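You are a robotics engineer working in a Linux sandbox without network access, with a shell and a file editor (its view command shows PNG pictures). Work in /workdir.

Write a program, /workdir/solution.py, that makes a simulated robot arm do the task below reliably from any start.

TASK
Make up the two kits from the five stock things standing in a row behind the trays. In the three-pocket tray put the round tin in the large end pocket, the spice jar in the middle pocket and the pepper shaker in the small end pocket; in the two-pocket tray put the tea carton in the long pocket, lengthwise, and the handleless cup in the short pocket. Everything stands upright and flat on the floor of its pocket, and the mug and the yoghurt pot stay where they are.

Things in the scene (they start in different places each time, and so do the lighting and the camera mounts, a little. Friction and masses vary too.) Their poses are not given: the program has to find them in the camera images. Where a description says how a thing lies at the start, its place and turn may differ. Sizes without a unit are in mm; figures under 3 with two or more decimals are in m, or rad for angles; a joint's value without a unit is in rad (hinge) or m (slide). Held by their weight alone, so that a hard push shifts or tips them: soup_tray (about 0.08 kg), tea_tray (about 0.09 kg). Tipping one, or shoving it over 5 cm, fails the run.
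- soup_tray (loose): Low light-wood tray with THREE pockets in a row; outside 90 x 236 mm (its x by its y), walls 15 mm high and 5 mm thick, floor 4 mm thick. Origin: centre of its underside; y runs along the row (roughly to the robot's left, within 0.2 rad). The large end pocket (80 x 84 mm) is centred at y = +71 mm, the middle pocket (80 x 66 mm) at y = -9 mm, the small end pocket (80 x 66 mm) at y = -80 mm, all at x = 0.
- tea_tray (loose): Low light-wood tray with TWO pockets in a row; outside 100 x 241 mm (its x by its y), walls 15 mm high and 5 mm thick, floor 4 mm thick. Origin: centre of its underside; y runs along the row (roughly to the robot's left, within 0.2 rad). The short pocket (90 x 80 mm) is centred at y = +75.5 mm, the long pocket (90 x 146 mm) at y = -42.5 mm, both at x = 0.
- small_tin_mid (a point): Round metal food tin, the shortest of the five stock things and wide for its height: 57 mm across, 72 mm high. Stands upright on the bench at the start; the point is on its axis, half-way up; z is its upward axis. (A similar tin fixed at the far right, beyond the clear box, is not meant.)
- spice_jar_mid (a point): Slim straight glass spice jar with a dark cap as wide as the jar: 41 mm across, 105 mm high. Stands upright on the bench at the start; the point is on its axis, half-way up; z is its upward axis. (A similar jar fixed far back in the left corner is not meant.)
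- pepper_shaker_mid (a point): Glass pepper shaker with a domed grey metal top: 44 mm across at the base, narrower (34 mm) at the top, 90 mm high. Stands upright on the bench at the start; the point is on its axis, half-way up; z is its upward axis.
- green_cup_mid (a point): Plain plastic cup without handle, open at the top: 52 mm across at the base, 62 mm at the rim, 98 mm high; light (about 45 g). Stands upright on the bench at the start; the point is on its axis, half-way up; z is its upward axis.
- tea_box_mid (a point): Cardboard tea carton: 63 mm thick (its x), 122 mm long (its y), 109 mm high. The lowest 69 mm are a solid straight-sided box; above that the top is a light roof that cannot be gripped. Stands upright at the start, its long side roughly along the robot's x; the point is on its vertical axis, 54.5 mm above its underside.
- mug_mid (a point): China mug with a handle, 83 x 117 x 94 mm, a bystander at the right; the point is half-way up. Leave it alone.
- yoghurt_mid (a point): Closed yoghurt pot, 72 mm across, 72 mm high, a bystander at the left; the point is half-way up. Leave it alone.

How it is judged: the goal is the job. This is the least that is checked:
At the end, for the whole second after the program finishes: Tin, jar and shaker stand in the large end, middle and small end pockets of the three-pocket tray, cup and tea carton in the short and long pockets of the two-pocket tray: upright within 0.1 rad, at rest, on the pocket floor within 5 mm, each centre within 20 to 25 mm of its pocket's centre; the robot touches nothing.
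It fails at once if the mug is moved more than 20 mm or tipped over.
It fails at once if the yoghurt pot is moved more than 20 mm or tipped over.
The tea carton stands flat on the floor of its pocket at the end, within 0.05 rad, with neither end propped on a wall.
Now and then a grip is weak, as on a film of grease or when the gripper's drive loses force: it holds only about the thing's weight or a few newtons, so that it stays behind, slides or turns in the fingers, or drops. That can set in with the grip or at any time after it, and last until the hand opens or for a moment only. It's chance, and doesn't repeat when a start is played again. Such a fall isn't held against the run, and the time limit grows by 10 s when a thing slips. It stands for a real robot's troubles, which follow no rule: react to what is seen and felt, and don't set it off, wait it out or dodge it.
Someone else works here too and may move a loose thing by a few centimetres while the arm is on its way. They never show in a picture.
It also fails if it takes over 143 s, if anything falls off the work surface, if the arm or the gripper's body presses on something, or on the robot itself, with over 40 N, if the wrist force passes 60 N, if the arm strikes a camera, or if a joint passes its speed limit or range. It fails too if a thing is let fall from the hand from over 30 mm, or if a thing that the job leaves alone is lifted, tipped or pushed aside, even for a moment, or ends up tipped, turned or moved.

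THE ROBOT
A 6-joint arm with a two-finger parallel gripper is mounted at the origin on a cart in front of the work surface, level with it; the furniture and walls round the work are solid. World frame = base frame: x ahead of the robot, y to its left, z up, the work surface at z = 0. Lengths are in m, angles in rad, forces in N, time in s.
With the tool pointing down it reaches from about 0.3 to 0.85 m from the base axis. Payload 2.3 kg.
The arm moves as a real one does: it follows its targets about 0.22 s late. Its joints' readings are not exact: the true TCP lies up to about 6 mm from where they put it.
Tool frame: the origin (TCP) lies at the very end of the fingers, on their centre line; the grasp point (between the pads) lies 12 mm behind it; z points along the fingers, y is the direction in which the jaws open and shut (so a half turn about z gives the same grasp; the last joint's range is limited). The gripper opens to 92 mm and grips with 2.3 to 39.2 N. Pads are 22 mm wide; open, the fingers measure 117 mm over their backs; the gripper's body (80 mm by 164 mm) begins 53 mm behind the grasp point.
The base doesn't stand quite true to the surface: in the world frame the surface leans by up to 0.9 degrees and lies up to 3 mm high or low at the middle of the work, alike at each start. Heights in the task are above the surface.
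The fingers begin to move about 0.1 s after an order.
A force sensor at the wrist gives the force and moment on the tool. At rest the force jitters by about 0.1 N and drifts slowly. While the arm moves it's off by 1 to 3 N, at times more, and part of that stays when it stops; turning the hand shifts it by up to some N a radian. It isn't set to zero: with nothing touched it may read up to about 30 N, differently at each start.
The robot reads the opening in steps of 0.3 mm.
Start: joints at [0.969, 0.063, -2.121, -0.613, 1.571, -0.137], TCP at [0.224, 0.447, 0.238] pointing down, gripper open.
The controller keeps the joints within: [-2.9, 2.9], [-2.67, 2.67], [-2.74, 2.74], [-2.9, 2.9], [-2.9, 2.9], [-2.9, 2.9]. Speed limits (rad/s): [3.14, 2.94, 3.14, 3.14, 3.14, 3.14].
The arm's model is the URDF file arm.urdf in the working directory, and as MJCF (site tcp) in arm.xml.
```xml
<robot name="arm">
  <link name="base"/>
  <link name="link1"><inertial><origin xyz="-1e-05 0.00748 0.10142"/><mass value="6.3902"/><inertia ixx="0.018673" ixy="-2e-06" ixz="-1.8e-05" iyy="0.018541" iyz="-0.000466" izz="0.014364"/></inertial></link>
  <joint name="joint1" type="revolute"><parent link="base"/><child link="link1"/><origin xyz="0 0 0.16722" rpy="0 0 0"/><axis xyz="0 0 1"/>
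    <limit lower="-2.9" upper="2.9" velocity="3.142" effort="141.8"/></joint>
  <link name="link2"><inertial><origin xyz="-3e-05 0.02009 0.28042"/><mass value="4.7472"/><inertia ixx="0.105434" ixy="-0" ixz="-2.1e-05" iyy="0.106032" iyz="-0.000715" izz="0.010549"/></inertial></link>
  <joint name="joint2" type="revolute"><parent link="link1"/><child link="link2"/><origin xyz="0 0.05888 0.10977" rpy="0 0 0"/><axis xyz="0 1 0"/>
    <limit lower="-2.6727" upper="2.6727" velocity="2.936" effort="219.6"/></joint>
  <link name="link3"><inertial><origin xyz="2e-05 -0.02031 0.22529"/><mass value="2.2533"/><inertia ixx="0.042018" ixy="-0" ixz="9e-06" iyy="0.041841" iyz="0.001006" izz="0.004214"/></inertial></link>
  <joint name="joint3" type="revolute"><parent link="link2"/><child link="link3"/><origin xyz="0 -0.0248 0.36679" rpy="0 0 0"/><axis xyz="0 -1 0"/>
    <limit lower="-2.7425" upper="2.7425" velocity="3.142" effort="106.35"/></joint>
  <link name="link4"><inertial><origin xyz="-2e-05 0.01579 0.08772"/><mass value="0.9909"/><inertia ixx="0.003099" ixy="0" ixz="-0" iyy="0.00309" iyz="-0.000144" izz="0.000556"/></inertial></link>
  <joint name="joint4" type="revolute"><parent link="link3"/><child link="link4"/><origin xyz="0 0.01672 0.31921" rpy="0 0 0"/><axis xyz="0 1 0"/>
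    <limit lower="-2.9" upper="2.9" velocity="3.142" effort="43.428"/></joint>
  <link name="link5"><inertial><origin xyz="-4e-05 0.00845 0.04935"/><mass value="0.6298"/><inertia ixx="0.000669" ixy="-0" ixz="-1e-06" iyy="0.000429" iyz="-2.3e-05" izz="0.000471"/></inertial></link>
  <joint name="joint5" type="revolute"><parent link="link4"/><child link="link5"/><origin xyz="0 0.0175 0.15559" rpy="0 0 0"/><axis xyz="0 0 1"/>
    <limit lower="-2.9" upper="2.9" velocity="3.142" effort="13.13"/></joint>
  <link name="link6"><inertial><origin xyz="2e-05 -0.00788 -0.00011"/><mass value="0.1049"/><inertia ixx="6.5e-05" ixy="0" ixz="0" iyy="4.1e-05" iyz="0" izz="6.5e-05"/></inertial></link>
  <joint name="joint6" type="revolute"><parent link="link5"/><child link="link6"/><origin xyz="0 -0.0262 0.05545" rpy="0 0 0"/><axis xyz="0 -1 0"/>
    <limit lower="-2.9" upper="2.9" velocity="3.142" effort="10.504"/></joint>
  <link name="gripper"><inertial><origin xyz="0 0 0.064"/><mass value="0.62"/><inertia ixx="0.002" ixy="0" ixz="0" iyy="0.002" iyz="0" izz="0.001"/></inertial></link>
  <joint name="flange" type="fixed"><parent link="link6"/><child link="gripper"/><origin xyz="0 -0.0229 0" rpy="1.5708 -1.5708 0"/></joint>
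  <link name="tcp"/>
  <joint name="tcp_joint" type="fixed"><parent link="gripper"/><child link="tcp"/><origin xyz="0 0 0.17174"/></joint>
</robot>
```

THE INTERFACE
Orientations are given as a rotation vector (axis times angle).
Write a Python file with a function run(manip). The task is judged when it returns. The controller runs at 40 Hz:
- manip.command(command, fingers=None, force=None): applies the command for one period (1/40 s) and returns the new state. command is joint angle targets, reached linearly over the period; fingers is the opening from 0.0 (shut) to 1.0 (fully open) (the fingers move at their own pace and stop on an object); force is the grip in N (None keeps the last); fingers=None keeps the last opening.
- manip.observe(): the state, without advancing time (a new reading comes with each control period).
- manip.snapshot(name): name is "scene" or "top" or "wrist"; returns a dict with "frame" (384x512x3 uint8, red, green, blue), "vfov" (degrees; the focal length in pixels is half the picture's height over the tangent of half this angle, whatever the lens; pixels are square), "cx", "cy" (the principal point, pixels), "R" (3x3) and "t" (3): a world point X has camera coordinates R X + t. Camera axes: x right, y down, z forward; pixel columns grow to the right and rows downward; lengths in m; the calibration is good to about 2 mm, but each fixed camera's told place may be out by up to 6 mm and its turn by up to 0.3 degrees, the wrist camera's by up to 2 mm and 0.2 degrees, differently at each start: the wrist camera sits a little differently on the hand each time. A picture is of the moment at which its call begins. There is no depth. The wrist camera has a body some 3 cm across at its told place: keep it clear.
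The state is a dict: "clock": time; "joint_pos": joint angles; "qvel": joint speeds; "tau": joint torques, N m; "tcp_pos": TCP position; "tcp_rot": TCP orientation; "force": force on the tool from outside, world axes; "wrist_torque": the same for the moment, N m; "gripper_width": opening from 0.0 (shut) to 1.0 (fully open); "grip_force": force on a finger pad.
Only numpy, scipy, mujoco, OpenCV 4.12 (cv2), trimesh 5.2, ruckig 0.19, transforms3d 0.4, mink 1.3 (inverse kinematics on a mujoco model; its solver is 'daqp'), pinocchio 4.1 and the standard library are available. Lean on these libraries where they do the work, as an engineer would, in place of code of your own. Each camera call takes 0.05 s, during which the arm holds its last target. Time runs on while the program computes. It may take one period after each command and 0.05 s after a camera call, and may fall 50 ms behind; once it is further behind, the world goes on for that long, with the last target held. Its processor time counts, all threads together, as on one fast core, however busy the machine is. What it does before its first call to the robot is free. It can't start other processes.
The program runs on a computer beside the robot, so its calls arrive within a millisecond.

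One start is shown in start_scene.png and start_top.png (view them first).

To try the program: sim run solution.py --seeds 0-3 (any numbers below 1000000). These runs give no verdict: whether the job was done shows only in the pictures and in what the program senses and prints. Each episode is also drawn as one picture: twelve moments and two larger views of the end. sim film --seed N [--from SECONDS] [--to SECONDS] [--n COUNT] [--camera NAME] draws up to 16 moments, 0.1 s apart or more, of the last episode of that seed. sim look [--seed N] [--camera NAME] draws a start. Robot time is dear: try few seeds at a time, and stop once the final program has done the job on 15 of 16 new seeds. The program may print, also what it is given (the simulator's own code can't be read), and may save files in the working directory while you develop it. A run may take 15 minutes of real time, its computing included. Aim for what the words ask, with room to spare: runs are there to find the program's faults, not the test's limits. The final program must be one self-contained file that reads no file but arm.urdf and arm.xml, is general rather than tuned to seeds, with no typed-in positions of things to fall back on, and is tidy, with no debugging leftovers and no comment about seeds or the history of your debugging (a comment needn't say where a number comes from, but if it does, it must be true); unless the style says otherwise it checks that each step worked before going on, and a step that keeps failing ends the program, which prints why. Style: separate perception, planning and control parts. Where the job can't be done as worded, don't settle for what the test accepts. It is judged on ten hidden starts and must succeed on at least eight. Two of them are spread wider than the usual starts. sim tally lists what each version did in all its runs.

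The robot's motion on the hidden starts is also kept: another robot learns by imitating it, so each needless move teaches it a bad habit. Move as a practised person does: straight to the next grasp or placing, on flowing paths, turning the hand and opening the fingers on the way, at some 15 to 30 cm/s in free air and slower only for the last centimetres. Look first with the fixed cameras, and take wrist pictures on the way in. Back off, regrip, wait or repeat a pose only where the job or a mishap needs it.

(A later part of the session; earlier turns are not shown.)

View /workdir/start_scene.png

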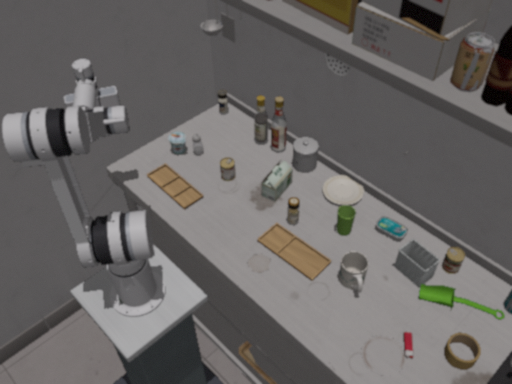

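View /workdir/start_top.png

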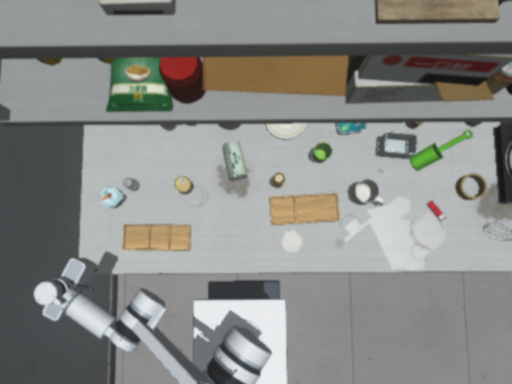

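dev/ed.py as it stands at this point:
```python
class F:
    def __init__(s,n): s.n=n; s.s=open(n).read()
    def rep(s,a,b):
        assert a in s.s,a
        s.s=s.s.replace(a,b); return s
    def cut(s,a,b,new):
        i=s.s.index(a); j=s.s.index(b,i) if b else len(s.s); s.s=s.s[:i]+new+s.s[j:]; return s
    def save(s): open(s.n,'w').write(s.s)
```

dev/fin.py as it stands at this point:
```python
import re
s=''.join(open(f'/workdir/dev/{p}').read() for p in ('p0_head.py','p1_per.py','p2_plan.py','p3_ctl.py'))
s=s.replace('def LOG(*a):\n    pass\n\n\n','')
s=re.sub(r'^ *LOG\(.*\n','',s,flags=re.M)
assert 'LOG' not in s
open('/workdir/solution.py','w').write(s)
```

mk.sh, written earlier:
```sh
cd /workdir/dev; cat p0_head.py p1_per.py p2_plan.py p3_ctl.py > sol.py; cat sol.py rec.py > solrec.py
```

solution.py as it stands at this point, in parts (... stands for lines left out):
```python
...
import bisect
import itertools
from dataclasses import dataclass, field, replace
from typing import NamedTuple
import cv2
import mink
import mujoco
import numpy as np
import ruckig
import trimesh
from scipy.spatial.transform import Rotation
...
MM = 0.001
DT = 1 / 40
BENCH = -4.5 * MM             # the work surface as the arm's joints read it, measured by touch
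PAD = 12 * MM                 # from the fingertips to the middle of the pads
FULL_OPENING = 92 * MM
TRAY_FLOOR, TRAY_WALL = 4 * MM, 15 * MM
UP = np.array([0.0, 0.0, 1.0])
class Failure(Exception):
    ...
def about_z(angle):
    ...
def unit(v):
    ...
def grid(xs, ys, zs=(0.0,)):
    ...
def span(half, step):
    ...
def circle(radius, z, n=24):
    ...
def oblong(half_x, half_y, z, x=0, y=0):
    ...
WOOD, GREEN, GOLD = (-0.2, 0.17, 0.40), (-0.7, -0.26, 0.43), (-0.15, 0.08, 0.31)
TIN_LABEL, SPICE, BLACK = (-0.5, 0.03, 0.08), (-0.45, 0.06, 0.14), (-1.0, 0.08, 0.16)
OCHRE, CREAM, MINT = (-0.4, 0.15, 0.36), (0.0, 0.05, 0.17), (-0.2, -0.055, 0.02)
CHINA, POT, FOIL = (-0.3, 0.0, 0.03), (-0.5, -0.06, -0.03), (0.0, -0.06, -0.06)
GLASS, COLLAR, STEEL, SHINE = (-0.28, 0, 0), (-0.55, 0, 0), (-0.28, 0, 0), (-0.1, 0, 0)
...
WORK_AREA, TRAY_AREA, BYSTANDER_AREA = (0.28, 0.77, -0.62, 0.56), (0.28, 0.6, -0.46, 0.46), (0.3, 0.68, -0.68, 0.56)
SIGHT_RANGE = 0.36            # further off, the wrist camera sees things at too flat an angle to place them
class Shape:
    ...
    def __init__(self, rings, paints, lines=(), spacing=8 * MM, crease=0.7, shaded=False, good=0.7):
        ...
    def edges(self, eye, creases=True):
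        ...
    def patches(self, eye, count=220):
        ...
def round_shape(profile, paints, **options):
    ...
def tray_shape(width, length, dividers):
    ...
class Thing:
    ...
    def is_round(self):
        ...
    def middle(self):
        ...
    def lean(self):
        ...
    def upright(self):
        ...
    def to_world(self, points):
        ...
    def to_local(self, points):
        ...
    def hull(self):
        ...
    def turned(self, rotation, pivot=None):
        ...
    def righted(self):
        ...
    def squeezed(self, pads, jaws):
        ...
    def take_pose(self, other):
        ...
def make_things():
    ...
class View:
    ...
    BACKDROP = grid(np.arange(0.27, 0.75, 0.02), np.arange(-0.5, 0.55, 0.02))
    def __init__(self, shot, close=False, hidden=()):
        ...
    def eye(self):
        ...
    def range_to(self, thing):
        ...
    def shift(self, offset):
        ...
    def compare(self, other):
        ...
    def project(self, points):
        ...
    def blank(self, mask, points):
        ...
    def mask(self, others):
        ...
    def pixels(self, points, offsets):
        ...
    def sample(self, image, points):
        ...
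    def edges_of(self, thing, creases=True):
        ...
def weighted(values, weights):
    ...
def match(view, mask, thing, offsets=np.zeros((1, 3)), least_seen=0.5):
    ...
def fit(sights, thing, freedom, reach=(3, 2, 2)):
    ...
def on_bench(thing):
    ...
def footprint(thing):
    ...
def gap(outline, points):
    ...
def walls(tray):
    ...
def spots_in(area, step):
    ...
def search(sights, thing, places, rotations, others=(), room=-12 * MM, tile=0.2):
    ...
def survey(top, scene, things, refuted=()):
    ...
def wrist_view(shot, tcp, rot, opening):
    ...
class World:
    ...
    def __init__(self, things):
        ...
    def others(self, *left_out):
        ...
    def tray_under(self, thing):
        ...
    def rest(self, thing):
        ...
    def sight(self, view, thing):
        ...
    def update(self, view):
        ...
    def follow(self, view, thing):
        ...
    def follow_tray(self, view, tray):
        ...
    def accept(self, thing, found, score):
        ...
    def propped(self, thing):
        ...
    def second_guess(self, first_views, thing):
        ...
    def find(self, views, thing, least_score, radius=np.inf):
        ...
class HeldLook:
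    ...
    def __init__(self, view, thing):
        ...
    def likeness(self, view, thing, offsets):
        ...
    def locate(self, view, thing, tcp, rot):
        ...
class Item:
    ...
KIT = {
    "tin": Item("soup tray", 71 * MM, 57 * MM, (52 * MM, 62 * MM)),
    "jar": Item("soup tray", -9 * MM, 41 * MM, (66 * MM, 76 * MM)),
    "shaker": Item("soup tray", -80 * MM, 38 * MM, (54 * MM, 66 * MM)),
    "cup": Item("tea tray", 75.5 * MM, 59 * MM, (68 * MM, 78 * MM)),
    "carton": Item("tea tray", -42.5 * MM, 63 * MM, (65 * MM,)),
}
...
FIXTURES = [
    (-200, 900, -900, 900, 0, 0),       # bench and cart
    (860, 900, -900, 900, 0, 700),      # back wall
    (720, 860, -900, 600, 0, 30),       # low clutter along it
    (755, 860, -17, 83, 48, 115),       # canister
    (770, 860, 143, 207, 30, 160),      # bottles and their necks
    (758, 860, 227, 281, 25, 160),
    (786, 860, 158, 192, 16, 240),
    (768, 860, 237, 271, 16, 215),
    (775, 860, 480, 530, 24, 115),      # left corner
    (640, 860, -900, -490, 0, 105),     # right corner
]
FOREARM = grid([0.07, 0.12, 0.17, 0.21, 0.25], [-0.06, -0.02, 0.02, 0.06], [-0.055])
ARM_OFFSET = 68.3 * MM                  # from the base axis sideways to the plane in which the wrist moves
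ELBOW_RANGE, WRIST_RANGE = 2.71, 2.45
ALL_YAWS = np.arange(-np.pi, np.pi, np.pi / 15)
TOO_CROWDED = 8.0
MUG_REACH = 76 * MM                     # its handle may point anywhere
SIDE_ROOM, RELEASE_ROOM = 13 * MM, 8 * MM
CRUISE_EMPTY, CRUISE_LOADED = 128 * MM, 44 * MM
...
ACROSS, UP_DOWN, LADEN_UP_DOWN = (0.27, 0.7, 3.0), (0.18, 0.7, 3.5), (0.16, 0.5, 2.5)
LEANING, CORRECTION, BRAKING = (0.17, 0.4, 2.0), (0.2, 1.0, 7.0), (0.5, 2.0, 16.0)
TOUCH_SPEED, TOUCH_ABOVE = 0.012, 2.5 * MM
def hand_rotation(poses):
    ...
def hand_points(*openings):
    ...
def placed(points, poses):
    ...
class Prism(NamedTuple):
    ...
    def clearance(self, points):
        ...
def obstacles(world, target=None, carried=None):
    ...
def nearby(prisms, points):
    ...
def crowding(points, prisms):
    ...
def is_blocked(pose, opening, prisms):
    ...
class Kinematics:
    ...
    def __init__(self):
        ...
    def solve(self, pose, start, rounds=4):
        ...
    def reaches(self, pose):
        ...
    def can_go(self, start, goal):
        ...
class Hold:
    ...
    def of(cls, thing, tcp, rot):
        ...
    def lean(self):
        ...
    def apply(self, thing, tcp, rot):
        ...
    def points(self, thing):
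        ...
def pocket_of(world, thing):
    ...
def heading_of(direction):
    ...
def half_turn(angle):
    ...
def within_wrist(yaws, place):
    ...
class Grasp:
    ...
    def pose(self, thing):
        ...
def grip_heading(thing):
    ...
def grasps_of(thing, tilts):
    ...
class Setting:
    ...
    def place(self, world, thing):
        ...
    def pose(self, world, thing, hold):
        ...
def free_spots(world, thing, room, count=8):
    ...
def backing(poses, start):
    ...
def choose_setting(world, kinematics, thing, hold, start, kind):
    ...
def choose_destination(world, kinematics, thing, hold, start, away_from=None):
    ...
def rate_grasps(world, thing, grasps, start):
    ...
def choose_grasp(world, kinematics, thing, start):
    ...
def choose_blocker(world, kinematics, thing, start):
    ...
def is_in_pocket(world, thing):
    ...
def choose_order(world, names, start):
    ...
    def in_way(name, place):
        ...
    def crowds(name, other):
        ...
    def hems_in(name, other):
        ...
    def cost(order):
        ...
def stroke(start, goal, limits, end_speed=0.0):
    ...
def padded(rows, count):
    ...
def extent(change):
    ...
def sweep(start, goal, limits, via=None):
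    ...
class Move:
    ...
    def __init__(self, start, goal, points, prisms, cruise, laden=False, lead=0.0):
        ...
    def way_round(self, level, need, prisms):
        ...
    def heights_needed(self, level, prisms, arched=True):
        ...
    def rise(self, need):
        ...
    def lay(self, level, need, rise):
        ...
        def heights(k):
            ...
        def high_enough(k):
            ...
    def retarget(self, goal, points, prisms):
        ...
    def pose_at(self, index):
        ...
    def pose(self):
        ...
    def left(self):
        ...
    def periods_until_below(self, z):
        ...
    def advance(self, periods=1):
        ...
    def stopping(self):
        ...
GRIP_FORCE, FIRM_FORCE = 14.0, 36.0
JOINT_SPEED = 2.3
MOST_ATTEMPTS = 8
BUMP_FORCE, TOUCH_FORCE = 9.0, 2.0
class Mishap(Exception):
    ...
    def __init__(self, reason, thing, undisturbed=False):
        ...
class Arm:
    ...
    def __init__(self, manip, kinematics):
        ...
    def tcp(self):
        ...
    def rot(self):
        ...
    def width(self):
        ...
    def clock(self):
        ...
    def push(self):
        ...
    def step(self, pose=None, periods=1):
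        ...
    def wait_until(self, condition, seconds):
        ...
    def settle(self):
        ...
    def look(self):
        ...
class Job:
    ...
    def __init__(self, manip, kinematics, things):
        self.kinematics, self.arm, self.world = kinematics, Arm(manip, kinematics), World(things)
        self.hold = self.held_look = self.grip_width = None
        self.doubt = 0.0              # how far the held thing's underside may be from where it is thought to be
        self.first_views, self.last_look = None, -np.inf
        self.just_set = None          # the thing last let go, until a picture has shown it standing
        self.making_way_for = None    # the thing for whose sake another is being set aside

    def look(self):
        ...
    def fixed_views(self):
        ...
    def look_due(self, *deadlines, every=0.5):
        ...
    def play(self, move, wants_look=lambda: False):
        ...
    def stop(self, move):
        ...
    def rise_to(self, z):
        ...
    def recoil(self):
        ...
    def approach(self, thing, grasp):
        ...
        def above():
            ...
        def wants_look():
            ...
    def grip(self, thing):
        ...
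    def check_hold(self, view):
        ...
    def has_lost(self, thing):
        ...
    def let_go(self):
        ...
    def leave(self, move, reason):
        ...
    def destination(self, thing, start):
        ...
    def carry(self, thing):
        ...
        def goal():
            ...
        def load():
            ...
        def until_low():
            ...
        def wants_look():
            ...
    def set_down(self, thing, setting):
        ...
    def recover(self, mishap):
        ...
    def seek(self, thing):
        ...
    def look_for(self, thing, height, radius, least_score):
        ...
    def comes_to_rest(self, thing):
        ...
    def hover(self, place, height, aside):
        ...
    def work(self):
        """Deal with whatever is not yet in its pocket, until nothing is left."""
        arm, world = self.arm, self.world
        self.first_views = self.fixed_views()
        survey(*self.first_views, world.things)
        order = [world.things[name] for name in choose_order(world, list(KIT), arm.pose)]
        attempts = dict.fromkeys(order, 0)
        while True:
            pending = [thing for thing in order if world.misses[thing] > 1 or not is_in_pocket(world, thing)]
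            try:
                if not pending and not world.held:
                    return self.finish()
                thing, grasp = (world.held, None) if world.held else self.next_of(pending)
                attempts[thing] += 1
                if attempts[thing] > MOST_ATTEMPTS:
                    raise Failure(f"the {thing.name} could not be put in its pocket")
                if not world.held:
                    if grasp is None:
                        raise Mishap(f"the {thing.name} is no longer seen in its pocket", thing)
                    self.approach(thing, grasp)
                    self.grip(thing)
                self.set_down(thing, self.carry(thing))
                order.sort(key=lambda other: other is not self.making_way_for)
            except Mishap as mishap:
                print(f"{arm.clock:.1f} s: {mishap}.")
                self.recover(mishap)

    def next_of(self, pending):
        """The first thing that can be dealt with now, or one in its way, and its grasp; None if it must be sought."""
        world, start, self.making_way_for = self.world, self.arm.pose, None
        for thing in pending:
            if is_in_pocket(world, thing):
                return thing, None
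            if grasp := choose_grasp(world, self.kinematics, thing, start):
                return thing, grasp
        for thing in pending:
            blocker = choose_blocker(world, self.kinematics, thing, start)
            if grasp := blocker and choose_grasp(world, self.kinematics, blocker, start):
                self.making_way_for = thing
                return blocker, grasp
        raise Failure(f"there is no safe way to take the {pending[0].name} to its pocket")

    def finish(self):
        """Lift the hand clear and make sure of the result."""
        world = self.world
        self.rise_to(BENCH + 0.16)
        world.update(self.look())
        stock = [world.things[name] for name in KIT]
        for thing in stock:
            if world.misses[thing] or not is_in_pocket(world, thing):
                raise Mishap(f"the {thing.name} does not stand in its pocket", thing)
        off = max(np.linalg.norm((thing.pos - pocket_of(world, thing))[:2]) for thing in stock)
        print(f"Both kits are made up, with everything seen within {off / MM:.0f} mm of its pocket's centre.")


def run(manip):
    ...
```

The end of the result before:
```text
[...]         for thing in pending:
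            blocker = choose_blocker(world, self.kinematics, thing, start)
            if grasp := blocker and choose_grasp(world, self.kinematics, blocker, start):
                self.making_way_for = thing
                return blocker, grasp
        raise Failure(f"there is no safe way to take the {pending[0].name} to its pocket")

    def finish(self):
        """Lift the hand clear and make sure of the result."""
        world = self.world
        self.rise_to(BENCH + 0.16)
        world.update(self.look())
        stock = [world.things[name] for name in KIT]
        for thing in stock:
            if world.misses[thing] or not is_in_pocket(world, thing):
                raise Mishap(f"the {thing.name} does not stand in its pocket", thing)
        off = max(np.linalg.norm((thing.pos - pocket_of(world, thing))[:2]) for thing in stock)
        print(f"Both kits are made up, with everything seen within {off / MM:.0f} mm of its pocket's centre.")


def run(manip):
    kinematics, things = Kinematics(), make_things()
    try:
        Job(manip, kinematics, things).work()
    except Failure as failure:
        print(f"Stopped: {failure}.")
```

```bash
cd /workdir/dev && export OPENBLAS_NUM_THREADS=1; cat > e1.py <<'E'
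from ed import F
F('p3_ctl.py').rep('''        attempts = dict.fromkeys(order, 0)
''','').rep('''                attempts[thing] += 1
                if attempts[thing] > MOST_ATTEMPTS:
                    raise Failure(f"the {thing.name} could not be put in its pocket")
''','''                self.count_attempt(thing)
''').rep('''    def next_of(self''','''    def count_attempt(self, thing):
        self.attempts[thing] += 1
        if self.attempts[thing] > MOST_ATTEMPTS:
            raise Failure(f"the {thing.name} could not be put in its pocket in {MOST_ATTEMPTS} attempts")

    def next_of(self''').rep('''            if world.misses[thing] or not is_in_pocket(world, thing):
                raise Mishap(f"the {thing.name} does not''','''            if world.misses[thing] or not is_in_pocket(world, thing):
                self.count_attempt(thing)
                raise Mishap(f"the {thing.name} does not''').rep('''        self.hold = self.held_look = self.grip_width = None
''','''        self.attempts = dict.fromkeys(things.values(), 0)
        self.hold = self.held_look = self.grip_width = None
''').save()
E
python e1.py; sh mk.sh; python fin.py; python fake.py 0 1; cd ..; python -m pyflakes solution.py; md5sum solution.py; sim run solution.py --seeds 100-103
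```

```text
Both kits are made up, with everything seen within 0 mm of its pocket's centre.
0 T 30.4 qv 1.14 q3 -2.67 q6 0.78 slow [(0.1, 0.57), (8.23, 0.121), (14.28, 0.056)]
    tin(y0.2 t0.00 h52 o83 c0.7) cup(y-0.0 t0.00 h68 o85 c0.2) carton(y-0.3 t0.00 h65 o89 c1.1) shaker(y-1.3 t0.00 h54 o64 c0.8) jar(y0.2 t0.00 h66 o67 c0.3)
5b4e08ab252c9adaf39319d314131e2f  solution.py
seed 100: ran (35.19 s, 0.64 s of it while the program computed)
  peaks (forces smoothed over 0.04 s; joint_speed as a share of its limit): {'wrist_N': 15.09, 'joint_speed': 0.3}
  printed:
    16.7 s: the cup got only a weak grip.
    Both kits are made up, with everything seen within 7 mm of its pocket's centre.
seed 101: ran (36.52 s, 0.67 s of it while the program computed)
  peaks (forces smoothed over 0.04 s; joint_speed as a share of its limit): {'wrist_N': 16.98, 'joint_speed': 0.32}
  printed:
    Both kits are made up, with everything seen within 2 mm of its pocket's centre.
seed 102: ran (35.12 s, 0.69 s of it while the program computed)
  peaks (forces smoothed over 0.04 s; joint_speed as a share of its limit): {'wrist_N': 16.26, 'joint_speed': 0.43}; upsets: ['small_tin was moved 26 mm at 2.6 s']
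  printed:
    Both kits are made up, with everything seen within 4 mm of its pocket's centre.
seed 103: ran (42.24 s, 0.97 s of it while the program computed)
  peaks (forces smoothed over 0.04 s; joint_speed as a share of its limit): {'wrist_N': 10.2, 'joint_speed': 0.6}; upsets: ['small_tin was moved 18 mm at 2.7 s']
  printed:
    34.1 s: the tin got only a weak grip.
    Both kits are made up, with everything seen within 4 mm of its pocket's centre.
seed 100 drawn, picture: /workdir/pics/film_107_100.png
seed 101 drawn, picture: /workdir/pics/film_107_101.png
seed 102 drawn, picture: /workdir/pics/film_107_102.png
seed 103 drawn, picture: /workdir/pics/film_107_103.png
4 run
```

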